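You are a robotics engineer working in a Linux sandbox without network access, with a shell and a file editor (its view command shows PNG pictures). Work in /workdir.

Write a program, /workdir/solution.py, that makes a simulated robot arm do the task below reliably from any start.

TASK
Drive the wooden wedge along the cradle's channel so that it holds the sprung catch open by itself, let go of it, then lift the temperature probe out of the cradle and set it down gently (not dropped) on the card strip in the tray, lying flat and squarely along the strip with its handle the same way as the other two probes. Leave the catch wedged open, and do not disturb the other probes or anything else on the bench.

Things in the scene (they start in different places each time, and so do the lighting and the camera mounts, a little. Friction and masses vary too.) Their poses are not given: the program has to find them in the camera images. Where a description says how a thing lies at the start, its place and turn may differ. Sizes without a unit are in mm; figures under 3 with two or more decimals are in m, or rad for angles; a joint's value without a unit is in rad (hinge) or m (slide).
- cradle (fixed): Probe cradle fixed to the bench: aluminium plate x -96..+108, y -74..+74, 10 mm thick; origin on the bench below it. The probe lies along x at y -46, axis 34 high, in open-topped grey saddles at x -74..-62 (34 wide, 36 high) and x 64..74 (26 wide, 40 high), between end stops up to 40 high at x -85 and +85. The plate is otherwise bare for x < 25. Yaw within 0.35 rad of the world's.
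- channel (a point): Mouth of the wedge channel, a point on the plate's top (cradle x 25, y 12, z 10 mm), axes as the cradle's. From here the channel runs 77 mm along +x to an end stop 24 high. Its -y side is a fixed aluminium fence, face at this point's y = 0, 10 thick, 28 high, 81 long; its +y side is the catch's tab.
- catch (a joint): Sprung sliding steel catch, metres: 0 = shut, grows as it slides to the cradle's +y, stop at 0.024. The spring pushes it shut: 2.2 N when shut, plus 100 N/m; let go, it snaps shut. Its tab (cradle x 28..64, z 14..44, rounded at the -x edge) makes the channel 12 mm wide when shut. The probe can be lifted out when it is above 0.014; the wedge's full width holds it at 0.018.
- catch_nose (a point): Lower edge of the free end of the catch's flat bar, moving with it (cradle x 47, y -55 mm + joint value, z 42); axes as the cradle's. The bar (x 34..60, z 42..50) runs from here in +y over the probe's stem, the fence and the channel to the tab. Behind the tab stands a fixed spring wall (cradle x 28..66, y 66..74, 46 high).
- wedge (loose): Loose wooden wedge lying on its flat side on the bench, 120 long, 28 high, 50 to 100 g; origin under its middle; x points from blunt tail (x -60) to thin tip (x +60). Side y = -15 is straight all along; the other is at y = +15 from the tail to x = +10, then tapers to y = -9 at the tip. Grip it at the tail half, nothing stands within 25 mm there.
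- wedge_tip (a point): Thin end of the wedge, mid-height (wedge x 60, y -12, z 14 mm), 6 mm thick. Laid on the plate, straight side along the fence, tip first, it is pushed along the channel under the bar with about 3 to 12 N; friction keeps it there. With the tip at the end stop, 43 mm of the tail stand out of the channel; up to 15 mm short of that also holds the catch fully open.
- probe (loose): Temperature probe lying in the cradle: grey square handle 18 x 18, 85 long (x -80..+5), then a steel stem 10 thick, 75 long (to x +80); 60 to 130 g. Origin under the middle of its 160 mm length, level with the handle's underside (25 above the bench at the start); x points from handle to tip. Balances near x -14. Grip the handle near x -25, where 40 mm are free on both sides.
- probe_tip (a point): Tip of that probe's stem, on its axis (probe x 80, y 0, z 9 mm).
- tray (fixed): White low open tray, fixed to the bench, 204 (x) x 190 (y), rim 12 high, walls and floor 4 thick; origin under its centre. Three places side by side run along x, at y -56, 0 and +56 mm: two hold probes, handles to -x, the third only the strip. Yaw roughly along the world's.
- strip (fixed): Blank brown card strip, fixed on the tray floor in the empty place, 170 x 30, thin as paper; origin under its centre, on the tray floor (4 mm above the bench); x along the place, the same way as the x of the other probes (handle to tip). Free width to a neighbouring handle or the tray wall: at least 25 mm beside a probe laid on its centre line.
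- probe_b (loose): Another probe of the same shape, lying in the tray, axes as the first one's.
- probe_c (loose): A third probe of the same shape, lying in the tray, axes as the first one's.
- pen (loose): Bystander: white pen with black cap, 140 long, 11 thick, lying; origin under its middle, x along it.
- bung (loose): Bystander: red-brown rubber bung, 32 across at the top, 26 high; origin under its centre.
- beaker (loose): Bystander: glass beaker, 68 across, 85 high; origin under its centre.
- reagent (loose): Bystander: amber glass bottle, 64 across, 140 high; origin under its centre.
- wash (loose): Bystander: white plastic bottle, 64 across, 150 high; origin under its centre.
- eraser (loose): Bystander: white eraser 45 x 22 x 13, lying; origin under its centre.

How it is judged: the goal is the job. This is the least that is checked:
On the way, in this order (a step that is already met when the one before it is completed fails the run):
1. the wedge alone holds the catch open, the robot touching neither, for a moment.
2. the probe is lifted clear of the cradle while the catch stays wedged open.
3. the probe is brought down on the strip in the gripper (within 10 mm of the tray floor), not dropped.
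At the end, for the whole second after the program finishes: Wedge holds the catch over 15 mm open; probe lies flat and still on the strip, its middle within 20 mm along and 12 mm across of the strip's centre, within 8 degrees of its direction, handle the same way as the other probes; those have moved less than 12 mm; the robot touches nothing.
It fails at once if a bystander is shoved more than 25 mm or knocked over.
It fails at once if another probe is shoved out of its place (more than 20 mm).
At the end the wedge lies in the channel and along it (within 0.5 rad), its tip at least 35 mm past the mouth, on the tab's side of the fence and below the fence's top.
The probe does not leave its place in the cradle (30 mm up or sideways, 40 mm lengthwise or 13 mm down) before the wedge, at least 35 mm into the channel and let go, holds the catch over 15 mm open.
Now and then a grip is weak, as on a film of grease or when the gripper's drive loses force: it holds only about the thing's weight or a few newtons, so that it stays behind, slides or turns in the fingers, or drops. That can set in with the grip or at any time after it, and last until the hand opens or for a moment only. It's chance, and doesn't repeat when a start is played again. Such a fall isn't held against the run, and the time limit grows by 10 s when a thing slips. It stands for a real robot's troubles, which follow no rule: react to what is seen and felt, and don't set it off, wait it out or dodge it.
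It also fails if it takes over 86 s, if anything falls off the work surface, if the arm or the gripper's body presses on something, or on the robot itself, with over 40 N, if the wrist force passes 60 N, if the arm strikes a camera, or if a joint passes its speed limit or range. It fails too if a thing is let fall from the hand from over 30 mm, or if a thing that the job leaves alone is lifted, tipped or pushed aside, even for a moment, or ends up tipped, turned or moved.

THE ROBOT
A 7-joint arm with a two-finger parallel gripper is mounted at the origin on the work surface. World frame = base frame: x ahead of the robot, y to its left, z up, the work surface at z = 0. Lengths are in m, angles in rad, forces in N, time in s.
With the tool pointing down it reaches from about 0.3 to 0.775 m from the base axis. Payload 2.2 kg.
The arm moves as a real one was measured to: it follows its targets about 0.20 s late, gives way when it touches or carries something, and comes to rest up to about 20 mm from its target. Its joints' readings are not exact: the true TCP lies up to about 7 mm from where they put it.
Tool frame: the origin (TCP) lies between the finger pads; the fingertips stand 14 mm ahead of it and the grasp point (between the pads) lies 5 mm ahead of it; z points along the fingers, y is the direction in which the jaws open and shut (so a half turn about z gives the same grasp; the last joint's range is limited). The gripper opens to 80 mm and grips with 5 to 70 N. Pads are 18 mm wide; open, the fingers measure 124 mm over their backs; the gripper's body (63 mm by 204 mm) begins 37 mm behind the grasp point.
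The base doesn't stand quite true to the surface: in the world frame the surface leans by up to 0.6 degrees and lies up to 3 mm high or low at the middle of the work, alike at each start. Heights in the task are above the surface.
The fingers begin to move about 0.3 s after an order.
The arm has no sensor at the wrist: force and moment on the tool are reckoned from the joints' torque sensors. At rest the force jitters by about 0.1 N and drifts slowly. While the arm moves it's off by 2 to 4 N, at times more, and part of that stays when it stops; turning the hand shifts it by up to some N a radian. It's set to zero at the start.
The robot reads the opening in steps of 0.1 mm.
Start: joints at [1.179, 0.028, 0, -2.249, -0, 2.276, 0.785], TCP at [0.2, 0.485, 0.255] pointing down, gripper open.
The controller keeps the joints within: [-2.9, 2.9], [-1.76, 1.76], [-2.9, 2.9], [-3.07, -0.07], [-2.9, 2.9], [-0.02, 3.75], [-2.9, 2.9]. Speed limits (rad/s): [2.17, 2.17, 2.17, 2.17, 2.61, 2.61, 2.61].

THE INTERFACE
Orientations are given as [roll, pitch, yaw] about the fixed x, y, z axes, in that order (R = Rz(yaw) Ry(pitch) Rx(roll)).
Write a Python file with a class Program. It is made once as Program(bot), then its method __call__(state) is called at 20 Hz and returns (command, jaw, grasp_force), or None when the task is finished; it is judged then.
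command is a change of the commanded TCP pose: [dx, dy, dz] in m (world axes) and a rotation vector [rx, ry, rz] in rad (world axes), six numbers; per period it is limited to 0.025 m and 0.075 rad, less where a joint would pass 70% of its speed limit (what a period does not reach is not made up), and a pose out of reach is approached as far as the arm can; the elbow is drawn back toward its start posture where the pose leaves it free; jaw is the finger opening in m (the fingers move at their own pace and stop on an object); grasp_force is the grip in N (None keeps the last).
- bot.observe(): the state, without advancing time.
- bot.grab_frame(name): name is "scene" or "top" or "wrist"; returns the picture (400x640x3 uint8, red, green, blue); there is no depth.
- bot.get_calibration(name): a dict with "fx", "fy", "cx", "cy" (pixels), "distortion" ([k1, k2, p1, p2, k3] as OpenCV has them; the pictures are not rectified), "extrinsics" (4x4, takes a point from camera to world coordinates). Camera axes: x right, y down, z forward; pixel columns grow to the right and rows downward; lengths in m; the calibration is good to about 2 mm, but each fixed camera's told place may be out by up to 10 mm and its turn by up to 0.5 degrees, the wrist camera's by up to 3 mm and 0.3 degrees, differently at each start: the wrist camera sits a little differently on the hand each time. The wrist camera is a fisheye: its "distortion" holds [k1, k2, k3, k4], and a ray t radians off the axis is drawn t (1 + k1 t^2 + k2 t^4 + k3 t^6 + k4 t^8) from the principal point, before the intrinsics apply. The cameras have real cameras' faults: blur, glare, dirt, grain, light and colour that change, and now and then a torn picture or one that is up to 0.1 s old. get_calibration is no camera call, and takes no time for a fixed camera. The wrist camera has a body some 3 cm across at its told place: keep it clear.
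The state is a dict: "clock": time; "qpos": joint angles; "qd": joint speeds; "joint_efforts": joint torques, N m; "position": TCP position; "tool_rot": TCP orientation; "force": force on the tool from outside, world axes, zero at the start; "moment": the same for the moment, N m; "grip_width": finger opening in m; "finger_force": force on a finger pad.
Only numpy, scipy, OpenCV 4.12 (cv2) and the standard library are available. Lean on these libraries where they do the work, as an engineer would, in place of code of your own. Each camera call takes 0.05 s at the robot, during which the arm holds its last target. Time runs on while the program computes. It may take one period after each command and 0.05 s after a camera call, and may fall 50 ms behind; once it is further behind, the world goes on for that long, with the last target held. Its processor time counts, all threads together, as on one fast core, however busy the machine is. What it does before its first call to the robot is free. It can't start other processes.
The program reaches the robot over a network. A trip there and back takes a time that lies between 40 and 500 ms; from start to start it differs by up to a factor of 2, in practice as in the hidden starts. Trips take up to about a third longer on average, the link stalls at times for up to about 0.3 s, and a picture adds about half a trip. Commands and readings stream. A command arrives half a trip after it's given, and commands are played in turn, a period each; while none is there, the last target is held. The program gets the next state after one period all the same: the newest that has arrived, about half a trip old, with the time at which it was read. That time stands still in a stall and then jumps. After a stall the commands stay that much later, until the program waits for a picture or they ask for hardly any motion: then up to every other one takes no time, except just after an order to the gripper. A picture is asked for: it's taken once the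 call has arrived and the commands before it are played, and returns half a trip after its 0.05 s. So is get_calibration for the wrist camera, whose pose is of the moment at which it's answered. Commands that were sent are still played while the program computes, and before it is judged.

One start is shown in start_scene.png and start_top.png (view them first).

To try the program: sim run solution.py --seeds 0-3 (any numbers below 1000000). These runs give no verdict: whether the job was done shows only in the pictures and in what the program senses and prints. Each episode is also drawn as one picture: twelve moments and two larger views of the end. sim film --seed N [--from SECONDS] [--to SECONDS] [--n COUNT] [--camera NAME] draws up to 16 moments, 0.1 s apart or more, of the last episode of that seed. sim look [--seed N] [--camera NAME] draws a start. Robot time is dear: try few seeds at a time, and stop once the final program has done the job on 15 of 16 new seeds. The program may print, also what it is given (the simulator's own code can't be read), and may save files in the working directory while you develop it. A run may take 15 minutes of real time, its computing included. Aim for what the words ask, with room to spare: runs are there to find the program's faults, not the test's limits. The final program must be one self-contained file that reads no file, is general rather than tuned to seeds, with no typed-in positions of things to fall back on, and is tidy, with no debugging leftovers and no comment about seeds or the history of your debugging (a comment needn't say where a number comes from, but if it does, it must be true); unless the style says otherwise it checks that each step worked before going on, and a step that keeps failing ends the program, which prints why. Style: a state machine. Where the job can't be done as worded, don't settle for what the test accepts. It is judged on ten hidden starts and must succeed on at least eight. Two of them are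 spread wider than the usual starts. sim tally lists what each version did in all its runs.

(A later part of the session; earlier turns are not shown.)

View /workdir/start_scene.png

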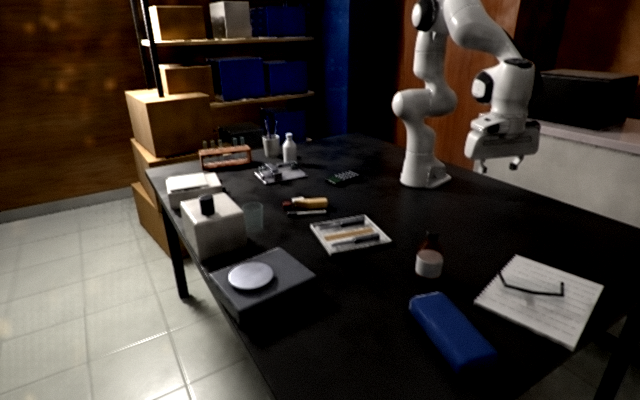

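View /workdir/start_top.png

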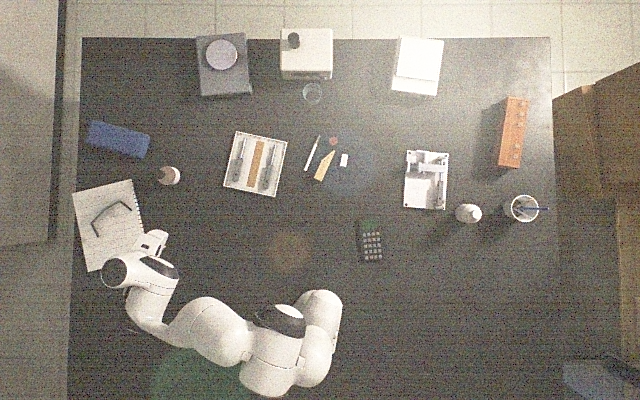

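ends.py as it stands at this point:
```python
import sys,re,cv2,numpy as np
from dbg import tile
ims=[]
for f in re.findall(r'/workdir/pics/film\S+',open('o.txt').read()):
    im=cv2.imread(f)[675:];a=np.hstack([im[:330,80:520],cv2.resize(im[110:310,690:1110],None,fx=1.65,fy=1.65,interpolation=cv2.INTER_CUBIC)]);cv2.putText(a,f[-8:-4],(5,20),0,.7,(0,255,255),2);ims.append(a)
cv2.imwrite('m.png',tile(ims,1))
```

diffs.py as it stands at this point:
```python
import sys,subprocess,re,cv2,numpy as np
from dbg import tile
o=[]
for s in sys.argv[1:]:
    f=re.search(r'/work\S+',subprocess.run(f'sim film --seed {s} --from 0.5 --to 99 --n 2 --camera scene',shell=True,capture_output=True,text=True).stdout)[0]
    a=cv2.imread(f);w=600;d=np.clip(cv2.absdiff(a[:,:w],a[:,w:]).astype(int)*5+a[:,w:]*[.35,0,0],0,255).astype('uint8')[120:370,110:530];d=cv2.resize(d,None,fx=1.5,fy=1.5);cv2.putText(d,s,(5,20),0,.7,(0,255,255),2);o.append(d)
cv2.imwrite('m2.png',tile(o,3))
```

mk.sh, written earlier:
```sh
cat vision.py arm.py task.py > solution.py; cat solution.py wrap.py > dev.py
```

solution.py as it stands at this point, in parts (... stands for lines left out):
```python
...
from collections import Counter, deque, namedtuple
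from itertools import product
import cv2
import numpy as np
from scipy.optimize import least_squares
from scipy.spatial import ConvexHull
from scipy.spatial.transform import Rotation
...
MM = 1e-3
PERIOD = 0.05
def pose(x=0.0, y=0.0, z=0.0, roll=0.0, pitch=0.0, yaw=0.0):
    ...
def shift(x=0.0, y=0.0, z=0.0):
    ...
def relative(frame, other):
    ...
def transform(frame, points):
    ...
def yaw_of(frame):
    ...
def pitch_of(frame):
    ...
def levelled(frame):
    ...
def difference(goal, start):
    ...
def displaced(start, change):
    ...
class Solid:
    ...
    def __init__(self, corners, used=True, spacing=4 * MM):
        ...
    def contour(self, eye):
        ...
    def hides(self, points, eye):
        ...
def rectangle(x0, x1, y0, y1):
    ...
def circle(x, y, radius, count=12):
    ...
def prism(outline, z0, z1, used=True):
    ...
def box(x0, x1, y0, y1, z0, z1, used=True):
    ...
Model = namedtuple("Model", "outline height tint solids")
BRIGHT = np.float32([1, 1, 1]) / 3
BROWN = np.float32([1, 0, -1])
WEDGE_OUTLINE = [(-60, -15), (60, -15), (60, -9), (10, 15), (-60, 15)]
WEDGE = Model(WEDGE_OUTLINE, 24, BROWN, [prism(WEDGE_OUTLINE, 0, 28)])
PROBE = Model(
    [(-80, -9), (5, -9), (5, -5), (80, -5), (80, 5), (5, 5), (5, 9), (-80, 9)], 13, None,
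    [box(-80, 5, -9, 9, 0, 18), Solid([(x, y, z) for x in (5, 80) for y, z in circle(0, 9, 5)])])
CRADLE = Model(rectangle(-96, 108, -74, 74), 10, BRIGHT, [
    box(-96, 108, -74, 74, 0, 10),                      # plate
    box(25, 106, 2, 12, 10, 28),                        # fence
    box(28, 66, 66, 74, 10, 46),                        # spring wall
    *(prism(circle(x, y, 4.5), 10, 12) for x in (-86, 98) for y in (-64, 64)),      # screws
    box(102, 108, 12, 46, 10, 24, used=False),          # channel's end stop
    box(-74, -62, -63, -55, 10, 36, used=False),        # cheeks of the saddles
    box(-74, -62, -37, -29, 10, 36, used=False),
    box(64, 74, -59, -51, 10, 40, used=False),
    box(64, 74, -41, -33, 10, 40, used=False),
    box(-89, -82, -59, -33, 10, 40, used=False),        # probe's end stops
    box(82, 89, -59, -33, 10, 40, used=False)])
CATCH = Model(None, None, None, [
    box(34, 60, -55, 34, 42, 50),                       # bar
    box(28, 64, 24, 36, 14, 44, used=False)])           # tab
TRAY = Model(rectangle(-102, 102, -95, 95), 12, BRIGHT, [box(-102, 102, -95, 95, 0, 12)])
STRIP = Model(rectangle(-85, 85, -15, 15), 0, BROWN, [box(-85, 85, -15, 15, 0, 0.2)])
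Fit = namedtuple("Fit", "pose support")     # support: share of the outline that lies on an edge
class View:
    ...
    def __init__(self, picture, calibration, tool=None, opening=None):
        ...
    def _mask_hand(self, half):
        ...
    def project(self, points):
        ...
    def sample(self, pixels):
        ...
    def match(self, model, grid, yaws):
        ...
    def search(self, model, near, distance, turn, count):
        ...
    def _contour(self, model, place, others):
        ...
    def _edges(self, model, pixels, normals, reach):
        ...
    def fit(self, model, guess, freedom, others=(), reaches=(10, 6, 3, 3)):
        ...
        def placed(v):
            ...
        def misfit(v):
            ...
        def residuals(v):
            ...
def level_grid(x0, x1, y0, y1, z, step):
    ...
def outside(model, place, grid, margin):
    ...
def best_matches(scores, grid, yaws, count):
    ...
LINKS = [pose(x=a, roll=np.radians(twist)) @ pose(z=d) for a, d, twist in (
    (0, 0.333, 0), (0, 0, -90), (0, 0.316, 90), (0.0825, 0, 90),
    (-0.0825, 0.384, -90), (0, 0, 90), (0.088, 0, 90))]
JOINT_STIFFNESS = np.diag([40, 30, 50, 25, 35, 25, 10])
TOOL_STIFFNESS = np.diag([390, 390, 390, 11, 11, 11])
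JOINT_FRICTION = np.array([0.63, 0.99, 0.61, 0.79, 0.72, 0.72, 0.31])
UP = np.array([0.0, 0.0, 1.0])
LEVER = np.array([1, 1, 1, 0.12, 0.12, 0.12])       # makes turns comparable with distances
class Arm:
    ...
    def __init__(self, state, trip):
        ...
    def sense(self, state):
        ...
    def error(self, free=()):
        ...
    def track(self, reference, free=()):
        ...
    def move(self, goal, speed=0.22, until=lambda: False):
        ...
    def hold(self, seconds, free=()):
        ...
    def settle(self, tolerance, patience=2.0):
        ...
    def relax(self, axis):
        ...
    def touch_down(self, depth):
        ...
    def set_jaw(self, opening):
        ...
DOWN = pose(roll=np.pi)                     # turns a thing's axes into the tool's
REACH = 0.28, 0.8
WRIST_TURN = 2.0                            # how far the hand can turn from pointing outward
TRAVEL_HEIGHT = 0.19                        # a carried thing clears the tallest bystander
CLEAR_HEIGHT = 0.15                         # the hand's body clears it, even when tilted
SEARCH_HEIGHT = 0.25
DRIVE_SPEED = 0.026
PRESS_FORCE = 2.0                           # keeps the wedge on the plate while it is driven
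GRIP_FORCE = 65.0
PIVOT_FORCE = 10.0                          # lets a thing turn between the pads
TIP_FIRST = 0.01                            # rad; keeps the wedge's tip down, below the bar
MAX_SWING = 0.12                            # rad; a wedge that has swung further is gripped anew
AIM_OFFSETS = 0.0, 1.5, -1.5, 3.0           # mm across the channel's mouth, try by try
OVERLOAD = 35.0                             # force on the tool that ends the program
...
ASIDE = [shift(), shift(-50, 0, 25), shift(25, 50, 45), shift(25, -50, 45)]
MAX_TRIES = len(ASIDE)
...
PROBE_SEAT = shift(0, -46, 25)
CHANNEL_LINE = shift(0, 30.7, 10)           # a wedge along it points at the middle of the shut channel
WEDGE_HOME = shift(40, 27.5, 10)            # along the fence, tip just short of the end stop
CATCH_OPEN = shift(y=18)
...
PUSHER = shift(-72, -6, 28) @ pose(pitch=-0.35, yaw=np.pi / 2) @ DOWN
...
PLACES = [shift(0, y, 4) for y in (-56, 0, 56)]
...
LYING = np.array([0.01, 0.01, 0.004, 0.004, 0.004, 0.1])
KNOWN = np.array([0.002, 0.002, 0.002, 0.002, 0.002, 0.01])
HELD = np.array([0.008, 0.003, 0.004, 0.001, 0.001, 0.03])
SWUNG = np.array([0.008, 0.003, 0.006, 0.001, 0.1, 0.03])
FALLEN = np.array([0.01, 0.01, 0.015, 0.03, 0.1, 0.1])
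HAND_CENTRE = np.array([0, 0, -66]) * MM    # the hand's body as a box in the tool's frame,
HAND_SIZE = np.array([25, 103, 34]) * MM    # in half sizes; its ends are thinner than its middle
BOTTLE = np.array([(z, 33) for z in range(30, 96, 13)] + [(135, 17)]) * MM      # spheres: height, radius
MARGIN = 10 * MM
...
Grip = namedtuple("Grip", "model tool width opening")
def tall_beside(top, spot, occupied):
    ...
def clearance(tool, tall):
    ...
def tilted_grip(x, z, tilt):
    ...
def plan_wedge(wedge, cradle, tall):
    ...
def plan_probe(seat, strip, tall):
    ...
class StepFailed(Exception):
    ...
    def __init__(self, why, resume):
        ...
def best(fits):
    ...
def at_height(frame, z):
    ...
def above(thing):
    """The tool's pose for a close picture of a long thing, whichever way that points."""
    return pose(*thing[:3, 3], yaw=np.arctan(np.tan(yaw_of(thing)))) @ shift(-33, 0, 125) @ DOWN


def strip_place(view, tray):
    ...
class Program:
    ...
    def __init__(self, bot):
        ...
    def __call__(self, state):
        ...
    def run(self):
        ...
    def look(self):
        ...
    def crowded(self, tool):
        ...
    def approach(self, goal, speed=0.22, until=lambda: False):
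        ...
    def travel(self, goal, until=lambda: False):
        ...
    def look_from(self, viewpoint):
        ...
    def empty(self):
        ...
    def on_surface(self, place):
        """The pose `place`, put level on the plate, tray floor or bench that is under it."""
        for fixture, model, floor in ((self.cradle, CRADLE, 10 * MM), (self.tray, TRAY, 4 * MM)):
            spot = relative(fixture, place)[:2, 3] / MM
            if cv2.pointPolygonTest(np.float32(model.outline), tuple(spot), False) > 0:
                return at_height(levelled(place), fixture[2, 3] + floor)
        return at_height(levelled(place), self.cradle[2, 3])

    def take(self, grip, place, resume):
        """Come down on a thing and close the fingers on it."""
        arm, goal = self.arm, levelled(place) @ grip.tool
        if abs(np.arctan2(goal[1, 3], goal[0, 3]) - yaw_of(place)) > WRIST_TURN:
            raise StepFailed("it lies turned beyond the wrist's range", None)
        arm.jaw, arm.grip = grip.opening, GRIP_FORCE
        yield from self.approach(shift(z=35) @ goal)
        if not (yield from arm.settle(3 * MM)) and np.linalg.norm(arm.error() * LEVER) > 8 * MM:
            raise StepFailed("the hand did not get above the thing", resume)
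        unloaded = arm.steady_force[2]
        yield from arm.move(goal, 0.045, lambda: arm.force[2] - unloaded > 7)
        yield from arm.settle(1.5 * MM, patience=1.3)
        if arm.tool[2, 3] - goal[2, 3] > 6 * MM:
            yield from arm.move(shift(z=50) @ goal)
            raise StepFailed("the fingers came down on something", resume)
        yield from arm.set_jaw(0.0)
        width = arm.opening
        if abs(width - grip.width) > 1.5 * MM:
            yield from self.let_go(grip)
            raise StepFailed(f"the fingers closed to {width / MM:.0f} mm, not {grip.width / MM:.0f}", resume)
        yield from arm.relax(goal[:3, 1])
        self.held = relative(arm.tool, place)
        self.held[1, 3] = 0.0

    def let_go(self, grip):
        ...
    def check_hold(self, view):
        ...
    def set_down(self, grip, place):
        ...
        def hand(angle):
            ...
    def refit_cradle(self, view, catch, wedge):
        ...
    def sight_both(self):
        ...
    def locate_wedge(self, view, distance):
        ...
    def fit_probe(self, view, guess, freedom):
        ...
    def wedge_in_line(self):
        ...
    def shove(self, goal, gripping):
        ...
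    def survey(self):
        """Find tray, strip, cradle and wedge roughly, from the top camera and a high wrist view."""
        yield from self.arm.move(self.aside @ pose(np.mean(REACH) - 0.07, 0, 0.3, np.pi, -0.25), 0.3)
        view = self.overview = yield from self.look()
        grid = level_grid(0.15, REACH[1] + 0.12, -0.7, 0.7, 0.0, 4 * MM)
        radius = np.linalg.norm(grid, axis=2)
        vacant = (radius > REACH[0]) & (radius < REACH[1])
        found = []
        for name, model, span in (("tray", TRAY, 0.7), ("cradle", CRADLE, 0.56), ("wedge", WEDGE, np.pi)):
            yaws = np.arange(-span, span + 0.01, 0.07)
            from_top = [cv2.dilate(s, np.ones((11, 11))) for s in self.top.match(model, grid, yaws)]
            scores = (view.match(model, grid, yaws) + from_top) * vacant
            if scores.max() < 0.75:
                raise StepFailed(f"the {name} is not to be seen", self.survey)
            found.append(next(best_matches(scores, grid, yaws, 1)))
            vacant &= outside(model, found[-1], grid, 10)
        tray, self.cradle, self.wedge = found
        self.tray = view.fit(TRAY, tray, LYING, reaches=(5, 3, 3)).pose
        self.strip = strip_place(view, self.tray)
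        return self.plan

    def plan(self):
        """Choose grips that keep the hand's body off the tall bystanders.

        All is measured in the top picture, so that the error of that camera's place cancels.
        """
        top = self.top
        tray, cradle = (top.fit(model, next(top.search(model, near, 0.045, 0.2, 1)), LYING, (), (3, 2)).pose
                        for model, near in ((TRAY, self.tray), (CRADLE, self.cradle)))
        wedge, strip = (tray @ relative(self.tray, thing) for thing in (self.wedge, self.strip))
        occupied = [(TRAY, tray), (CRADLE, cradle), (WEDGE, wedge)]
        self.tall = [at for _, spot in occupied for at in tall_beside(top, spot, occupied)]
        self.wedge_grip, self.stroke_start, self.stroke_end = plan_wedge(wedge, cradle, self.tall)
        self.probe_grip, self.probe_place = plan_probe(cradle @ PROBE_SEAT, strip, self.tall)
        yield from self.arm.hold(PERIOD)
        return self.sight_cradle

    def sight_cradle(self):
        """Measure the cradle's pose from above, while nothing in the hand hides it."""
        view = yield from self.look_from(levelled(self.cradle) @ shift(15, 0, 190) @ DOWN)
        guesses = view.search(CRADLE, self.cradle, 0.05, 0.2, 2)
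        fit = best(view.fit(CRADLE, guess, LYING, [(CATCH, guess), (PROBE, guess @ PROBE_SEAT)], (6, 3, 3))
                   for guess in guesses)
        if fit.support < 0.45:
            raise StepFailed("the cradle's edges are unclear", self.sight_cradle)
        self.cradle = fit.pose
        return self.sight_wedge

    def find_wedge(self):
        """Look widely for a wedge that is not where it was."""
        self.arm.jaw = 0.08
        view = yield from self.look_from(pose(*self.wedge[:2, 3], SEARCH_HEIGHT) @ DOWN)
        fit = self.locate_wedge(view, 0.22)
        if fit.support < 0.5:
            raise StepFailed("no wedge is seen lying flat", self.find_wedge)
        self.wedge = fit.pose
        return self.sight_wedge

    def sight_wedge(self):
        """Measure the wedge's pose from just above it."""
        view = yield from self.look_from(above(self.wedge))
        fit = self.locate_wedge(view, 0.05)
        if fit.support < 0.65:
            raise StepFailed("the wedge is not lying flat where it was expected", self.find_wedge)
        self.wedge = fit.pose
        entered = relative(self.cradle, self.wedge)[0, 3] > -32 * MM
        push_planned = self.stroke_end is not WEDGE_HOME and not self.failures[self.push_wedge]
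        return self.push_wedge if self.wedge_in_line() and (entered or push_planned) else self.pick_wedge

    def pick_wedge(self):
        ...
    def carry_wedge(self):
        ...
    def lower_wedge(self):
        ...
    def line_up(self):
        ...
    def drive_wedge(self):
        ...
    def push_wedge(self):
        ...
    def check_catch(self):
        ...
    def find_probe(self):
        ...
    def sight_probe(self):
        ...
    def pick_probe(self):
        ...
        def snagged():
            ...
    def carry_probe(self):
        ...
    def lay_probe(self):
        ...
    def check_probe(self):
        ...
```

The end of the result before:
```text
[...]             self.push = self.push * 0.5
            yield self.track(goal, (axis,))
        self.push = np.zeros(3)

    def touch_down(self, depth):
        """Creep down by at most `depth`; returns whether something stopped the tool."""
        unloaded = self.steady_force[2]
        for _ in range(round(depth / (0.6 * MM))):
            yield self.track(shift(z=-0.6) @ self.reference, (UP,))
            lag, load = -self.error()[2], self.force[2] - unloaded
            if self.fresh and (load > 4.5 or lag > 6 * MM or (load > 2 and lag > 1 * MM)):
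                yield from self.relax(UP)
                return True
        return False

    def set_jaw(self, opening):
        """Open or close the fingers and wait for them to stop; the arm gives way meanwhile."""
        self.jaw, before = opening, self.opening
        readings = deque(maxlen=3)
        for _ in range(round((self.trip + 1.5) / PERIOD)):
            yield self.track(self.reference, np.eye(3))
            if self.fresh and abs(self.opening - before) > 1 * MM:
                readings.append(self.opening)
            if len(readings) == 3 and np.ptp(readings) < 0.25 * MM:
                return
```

```bash
cd /workdir && sed -n 300,400p task.py
```

```text
        yield from arm.move(shift(z=7) @ hand(swing if hanging else TIP_FIRST), 0.07)
        yield from arm.settle(1.5 * MM, patience=1.3)
        arm.grip = PIVOT_FORCE
        arrived = not self.empty() and (yield from arm.touch_down(30 * MM))
        if arrived and hanging:     # it stands on its tip: bring the tail down in an arc
            for angle in np.linspace(swing, 0, 40):
                yield arm.track(pose(*difference(hand(angle), arm.reference)[:3]) @ arm.reference, (UP,))
            yield from arm.hold(arm.trip + 0.4, (UP,))
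        arm.grip = GRIP_FORCE
        return arrived and not self.empty()

    def refit_cradle(self, view, catch, wedge):
        """Update the cradle's pose, since the arm's errors change from place to place."""
        hiding = [(PROBE, self.cradle @ PROBE_SEAT), (CATCH, self.cradle @ catch), (WEDGE, wedge)]
        fit = view.fit(CRADLE, self.cradle, KNOWN, hiding)
        if fit.support > 0.4:
            self.cradle = fit.pose

    def sight_both(self):
        """Measure the gripped wedge and the cradle in one picture; returns whether the hold is good."""
        for _ in range(2):
            view = yield from self.look()
            good = self.check_hold(view)
            self.wedge = view.tool @ self.held
            if self.empty():
                raise StepFailed("the wedge fell", self.find_wedge)
            if good:
                self.refit_cradle(view, np.eye(4), self.wedge)
                return True
        return False

    def locate_wedge(self, view, distance):
        hiding = [(CRADLE, self.cradle), (CATCH, self.cradle @ CATCH_OPEN)]
        guesses = [self.wedge, *view.search(WEDGE, self.on_surface(self.wedge), distance, np.pi, 4)]
        return best(view.fit(WEDGE, self.on_surface(guess), LYING, hiding) for guess in guesses)

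    def fit_probe(self, view, guess, freedom):
        """Fit the probe; look-alikes whose "handle" is not an even grey are marked down."""
        fit = view.fit(PROBE, guess, freedom, reaches=(7, 4, 3, 3))
        patch = level_grid(-0.074, 0, -0.03, 0.031, 17 * MM, 3 * MM)
        colours = view.sample(view.project(transform(fit.pose, patch)))[0]
        top = colours[np.abs(patch[..., 1]) < 7 * MM]
        handle, white = np.median(top, axis=0), max(np.median(colours, axis=0), key=min)
        in_tray = np.all(np.abs(relative(self.tray, fit.pose)[:2, 3]) < 0.095)
        if (handle / (white + 1)) @ BROWN > 0.15 or (in_tray and handle.sum() > 0.93 * white.sum()):
            return Fit(fit.pose, 0.0)
        dark, light = np.percentile(top @ BRIGHT, (12, 88))
        return Fit(fit.pose, fit.support * min(1.0, 1.2 * dark / (light + 1)))

    def wedge_in_line(self):
        """Whether the wedge's tip is in the channel, or aimed so that a push takes it there."""
        tip = relative(self.cradle, self.wedge @ shift(60, -12))
        (x, y, _), turn = tip[:3, 3] / MM, abs(yaw_of(tip))
        if x > 27:
            return x < 110 and 10 < y < 28 and turn < 0.3
        return x > -30 and 16 < y < 24 and turn < 0.06

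    def shove(self, goal, gripping):
        """Move the wedge along the channel to `goal` with as much thrust as it needs.

        Returns False if its tip caught at the mouth.
        """
        arm, along = self.arm, self.cradle[:3, 0]
        start, unloaded = arm.reference, arm.steady_force @ along
        stroke = difference(self.cradle @ goal, start @ self.held)[:3]
        stroke[2] = along[2] * (stroke @ along)
        count = round(np.linalg.norm(stroke) / DRIVE_SPEED / PERIOD) + 1
        thrust, free = 0.0, (along, UP) if gripping else (along,)
        for i in range(count + round(2.5 / PERIOD)):
            thrust = np.clip(thrust + 1000 * PERIOD * (arm.error()[:3] @ along) * arm.fresh, 0, 18)
            arm.push = thrust * along - gripping * PRESS_FORCE * UP
            yield arm.track(pose(*stroke * min(1, i / count) ** 1.4) @ start, free)
            self.wedge = arm.tool @ self.held
            depth = relative(self.cradle, self.wedge)[0, 3]
            arrived, at_mouth = depth > goal[0, 3] - 4 * MM, depth < -20 * MM
            slid = gripping and arm.opening < self.wedge_grip.width - 2 * MM
            if arrived or slid or unloaded - arm.force @ along > (10 if at_mouth else 24):
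                break
        yield from arm.relax(along)
        return arrived or slid or not at_mouth

    # ---- states

    def survey(self):
        """Find tray, strip, cradle and wedge roughly, from the top camera and a high wrist view."""
        yield from self.arm.move(self.aside @ pose(np.mean(REACH) - 0.07, 0, 0.3, np.pi, -0.25), 0.3)
        view = self.overview = yield from self.look()
        grid = level_grid(0.15, REACH[1] + 0.12, -0.7, 0.7, 0.0, 4 * MM)
        radius = np.linalg.norm(grid, axis=2)
        vacant = (radius > REACH[0]) & (radius < REACH[1])
        found = []
        for name, model, span in (("tray", TRAY, 0.7), ("cradle", CRADLE, 0.56), ("wedge", WEDGE, np.pi)):
            yaws = np.arange(-span, span + 0.01, 0.07)
            from_top = [cv2.dilate(s, np.ones((11, 11))) for s in self.top.match(model, grid, yaws)]
            scores = (view.match(model, grid, yaws) + from_top) * vacant
            if scores.max() < 0.75:
                raise StepFailed(f"the {name} is not to be seen", self.survey)
            found.append(next(best_matches(scores, grid, yaws, 1)))
            vacant &= outside(model, found[-1], grid, 10)
        tray, self.cradle, self.wedge = found
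        self.tray = view.fit(TRAY, tray, LYING, reaches=(5, 3, 3)).pose
```

```bash
cd /workdir && cp task.py task_v2.py && cat > ed.py <<'E'
s=open('task.py').read()
def rep(a,b):
    global s
    assert s.count(a)==1,(s.count(a),a)
    s=s.replace(a,b)
rep('''        for name, model, span in (("tray", TRAY, 0.7), ("cradle", CRADLE, 0.56), ("wedge", WEDGE, np.pi)):
''','''        wedge = WEDGE._replace(tint=BROWN + BRIGHT / 2)     # from afar its colour is faint
        for name, model, span in (("tray", TRAY, 0.7), ("cradle", CRADLE, 0.56), ("wedge", wedge, np.pi)):
''')
i=s.index('    def plan(self):'); j=s.index('    def sight_cradle(self):')
s=s[:i]+s[j:]
rep('''        self.strip = strip_place(view, self.tray)
        return self.plan
''','''        self.strip = strip_place(view, self.tray)
        return self.sight_cradle
''')
rep('''    def take(self, grip, place, resume):''','''    def plan_grips(self):
        """Choose grips that keep the hand's body off the tall bystanders.

        All is placed in the top picture, so that the error of that camera's place cancels.
        """
        top = self.top
        tray, cradle = (top.fit(model, next(top.search(model, near, 0.045, 0.2, 1)), LYING, (), (3, 2)).pose
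                        for model, near in ((TRAY, self.tray), (CRADLE, self.cradle)))
        wedge, strip = cradle @ relative(self.cradle, self.wedge), tray @ relative(self.tray, self.strip)
        occupied = [(TRAY, tray), (CRADLE, cradle), (WEDGE, wedge)]
        self.tall = [at for _, spot in occupied for at in tall_beside(top, spot, occupied)]
        self.wedge_grip, self.stroke_start, self.stroke_end = plan_wedge(wedge, cradle, self.tall)
        self.probe_grip, self.probe_place = plan_probe(cradle @ PROBE_SEAT, strip, self.tall)

    def take(self, grip, place, resume):''')
rep('''        self.wedge = fit.pose
        entered =''','''        self.wedge = fit.pose
        if self.wedge_grip is None:
            self.plan_grips()
        entered =''')
rep('shift(-33, 0, 125)','shift(-33, 0, 135)')
open('task.py','w').write(s)
E
python3 ed.py && sh mk.sh && cat wrap.py | head -70 && sim run solution.py --seeds 420,413,408,309 | tee o.txt | grep -v -e drawn -e printed; python3 ends.py; python3 diffs.py 420 413 408 309
```

```text

# ======== development logging
import pickle as _pk, functools as _ft
np.set_printoptions(precision=1,suppress=True,linewidth=170)
_P=Program;_L=dict(log=[],views=[]);_N={id(v):k for k,v in list(globals().items()) if isinstance(v,Model)}
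_fit=View.fit
def _f(s,m,g,fr,others=(),reaches=(10,6,3,3)):
    r=_fit(s,m,g,fr,others,reaches)
    if _L['views'] and s.tool is not None: _L['views'][-1]['fits'].append((_N[id(m)],r.pose,r.support,[(_N[id(a)],b) for a,b in others]))
    return r
View.fit=_f
_vi=View.__init__
def _v(s,*a):
    _vi(s,*a)
    if len(a)>2:_L['views'].append(dict(args=a,fits=[],t=_L['p'].arm.clock,state=_L['s']))
    else:_L['top']=a
View.__init__=_v
class Program(_P):
    def __init__(s,bot):
        _L['p']=s;_L['s']='';_L['seq']=[];super().__init__(bot);s.id='%05d'%(int(s.top.camera[0,3]*1e8)%100000);print('id',s.id,'trip %.2f'%s.arm.trip)
    def dump(s): _pk.dump({k:v for k,v in _L.items() if k!='p'},open(f'd/r_{s.id}.pkl','wb'))
    def __call__(s,st):
        try: r=super().__call__(st)
        except Exception: s.dump();raise
        r=_inject(s,st,r)
        a=s.arm;_L['log'].append(np.r_[st['clock'],a.tool[:3,3],a.reference[:3,3],a.error(),a.bias,st['force'],st['grip_width'],st['finger_force'],np.linalg.norm(a.push),a.jaw])
        if r is None or len(_L['log'])%100==0: s.dump()
        if r is None: print(' '.join(_L['seq']))
        return r
def _inject(s,st,r): return r
def _w(f):
    @_ft.wraps(f)
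    def g(s):
        _L['s']=f.__name__;_L['t0']=s.arm.clock;_L['seq'].append('%s@%.1f'%(f.__name__,s.arm.clock));return (yield from f(s))
    return g
_k=list(vars(_P))
for _n in _k[_k.index('survey'):]:
    if _n[0]!='_': setattr(Program,_n,_w(getattr(_P,_n)))
seed 420: ran (71.69 s, 1.57 s of it while the program computed)
  peaks (forces smoothed over 0.04 s; joint_speed as a share of its limit): {'wrist_N': 6.73, 'joint_speed': 0.61}
    the wedge is home, within 0.4 mm
    the probe is off by 0 mm along, 2 mm across and 0.6 degrees
    done: the catch is wedged open and the probe lies on the strip
seed 413: stopped at 86.00 s: out of time (86.0 s, 1.92 s of it while the program computed)
  peaks (forces smoothed over 0.04 s; joint_speed as a share of its limit): {'wrist_N': 34.76, 'joint_speed': 0.68}
    line_up: the wedge shifted in the fingers; going back to sight_wedge
    push_wedge: the tip caught at the channel's mouth; going back to sight_wedge
    sight_wedge: the wedge is not lying flat where it was expected; going back to find_wedge
    pick_wedge: the hand did not get above the thing; going back to sight_wedge
    pick_wedge: the hand did not get above the thing; going back to sight_wedge
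    pick_wedge: the hand did not get above the thing; going back to sight_wedge
seed 408: ran (67.92 s, 1.18 s of it while the program computed)
  peaks (forces smoothed over 0.04 s; joint_speed as a share of its limit): {'wrist_N': 5.57, 'joint_speed': 0.51}
    the wedge is home, within 0.8 mm
    the probe is off by 0 mm along, 1 mm across and 2.2 degrees
    done: the catch is wedged open and the probe lies on the strip
seed 309: ran (59.08 s, 0.81 s of it while the program computed)
  peaks (forces smoothed over 0.04 s; joint_speed as a share of its limit): {'wrist_N': 5.1, 'joint_speed': 0.39}
    the wedge is home, within 0.4 mm
    the probe is off by 1 mm along, 2 mm across and 1.2 degrees
    done: the catch is wedged open and the probe lies on the strip
4 run
```

```bash
cd /workdir && grep -n drawn o.txt; sim film --seed 413 --from 20 --to 70 --n 16
```

View /workdir/m2.png

```text
28:seed 309 drawn, picture: /workdir/pics/film_63_309.png
29:seed 408 drawn, picture: /workdir/pics/film_63_408.png
30:seed 413 drawn, picture: /workdir/pics/film_63_413.png
31:seed 420 drawn, picture: /workdir/pics/film_63_420.png
picture: /workdir/pics/part_19_413.png
```

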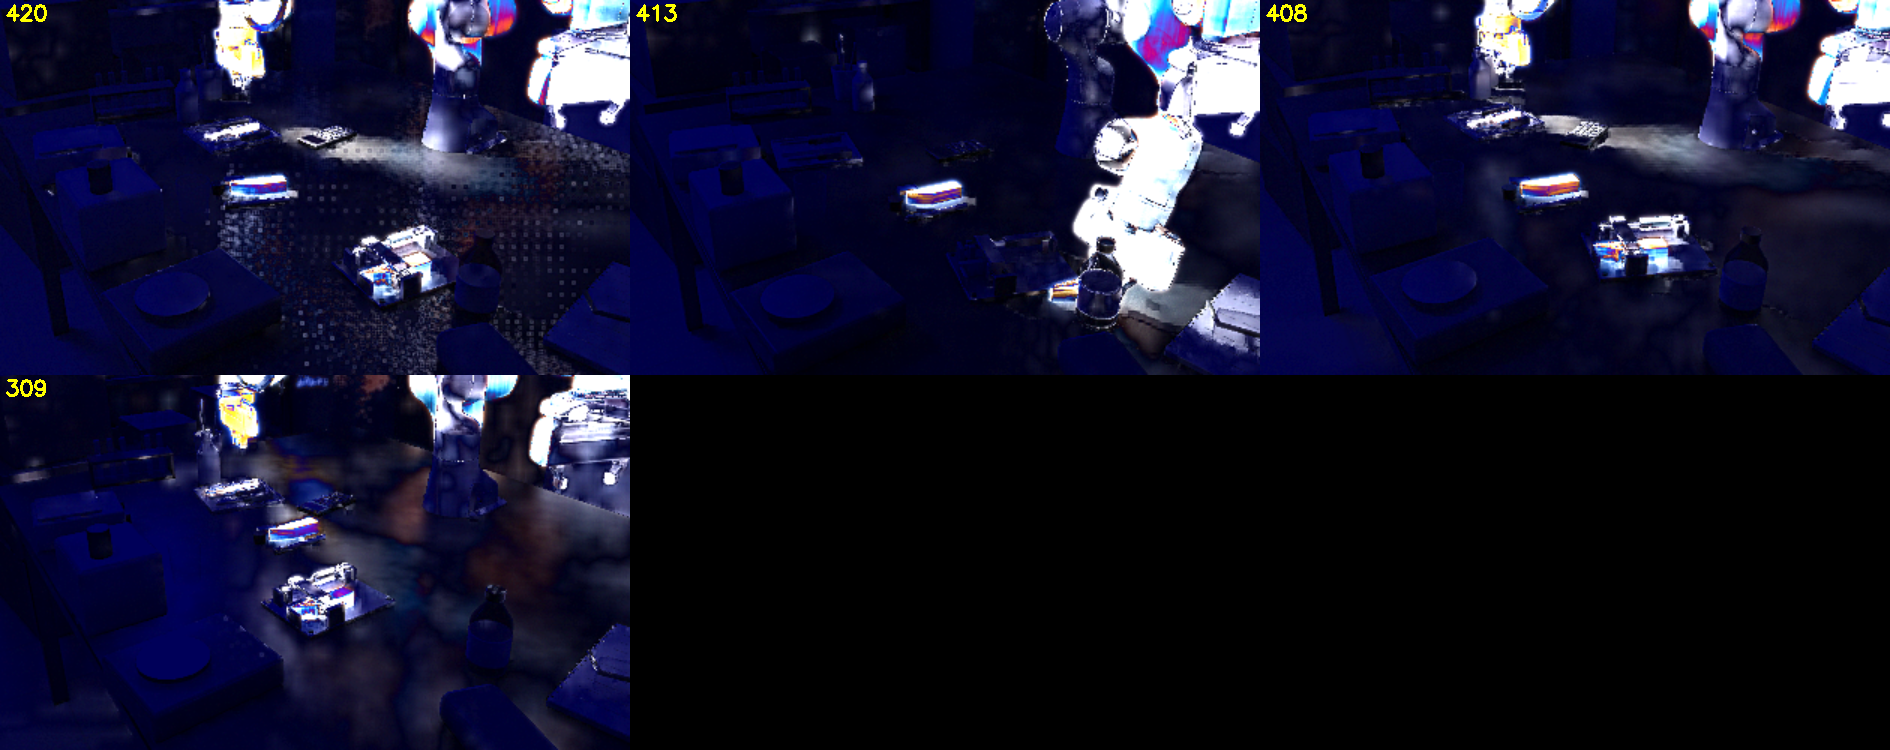

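View /workdir/pics/part_19_413.png

```bash
cd /workdir && sim run dev.py --seeds 413 | grep -v -e printed
```

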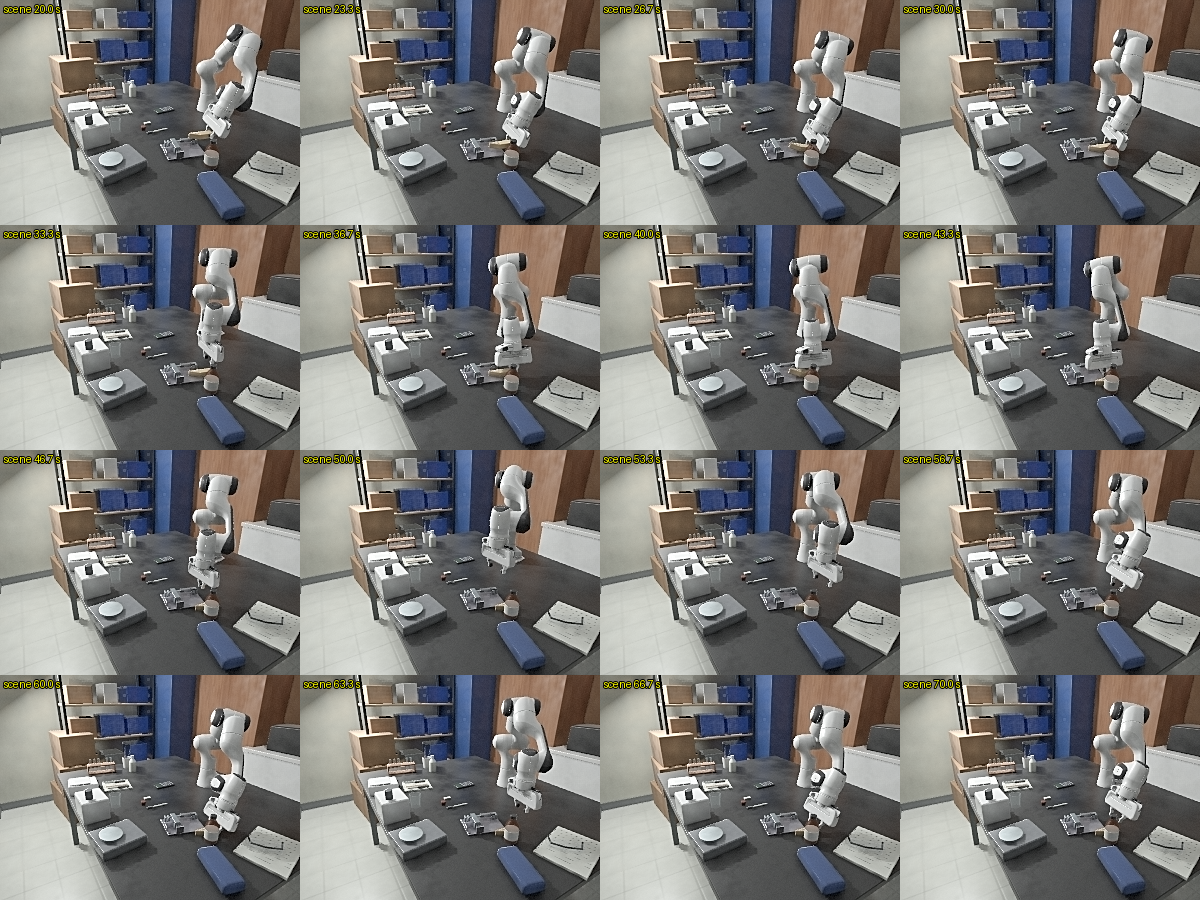

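```text
seed 413: stopped at 86.00 s: out of time (86.0 s, 2.03 s of it while the program computed)
  peaks (forces smoothed over 0.04 s; joint_speed as a share of its limit): {'wrist_N': 35.19, 'joint_speed': 0.7}
    id 06815 trip 0.17
    line_up: the wedge shifted in the fingers; going back to sight_wedge
    push_wedge: the tip caught at the channel's mouth; going back to sight_wedge
    sight_wedge: the wedge is not lying flat where it was expected; going back to find_wedge
    pick_wedge: the hand did not get above the thing; going back to sight_wedge
    pick_wedge: the hand did not get above the thing; going back to sight_wedge
    pick_wedge: the hand did not get above the thing; going back to sight_wedge
seed 413 drawn, picture: /workdir/pics/film_64_413.png
1 run
```

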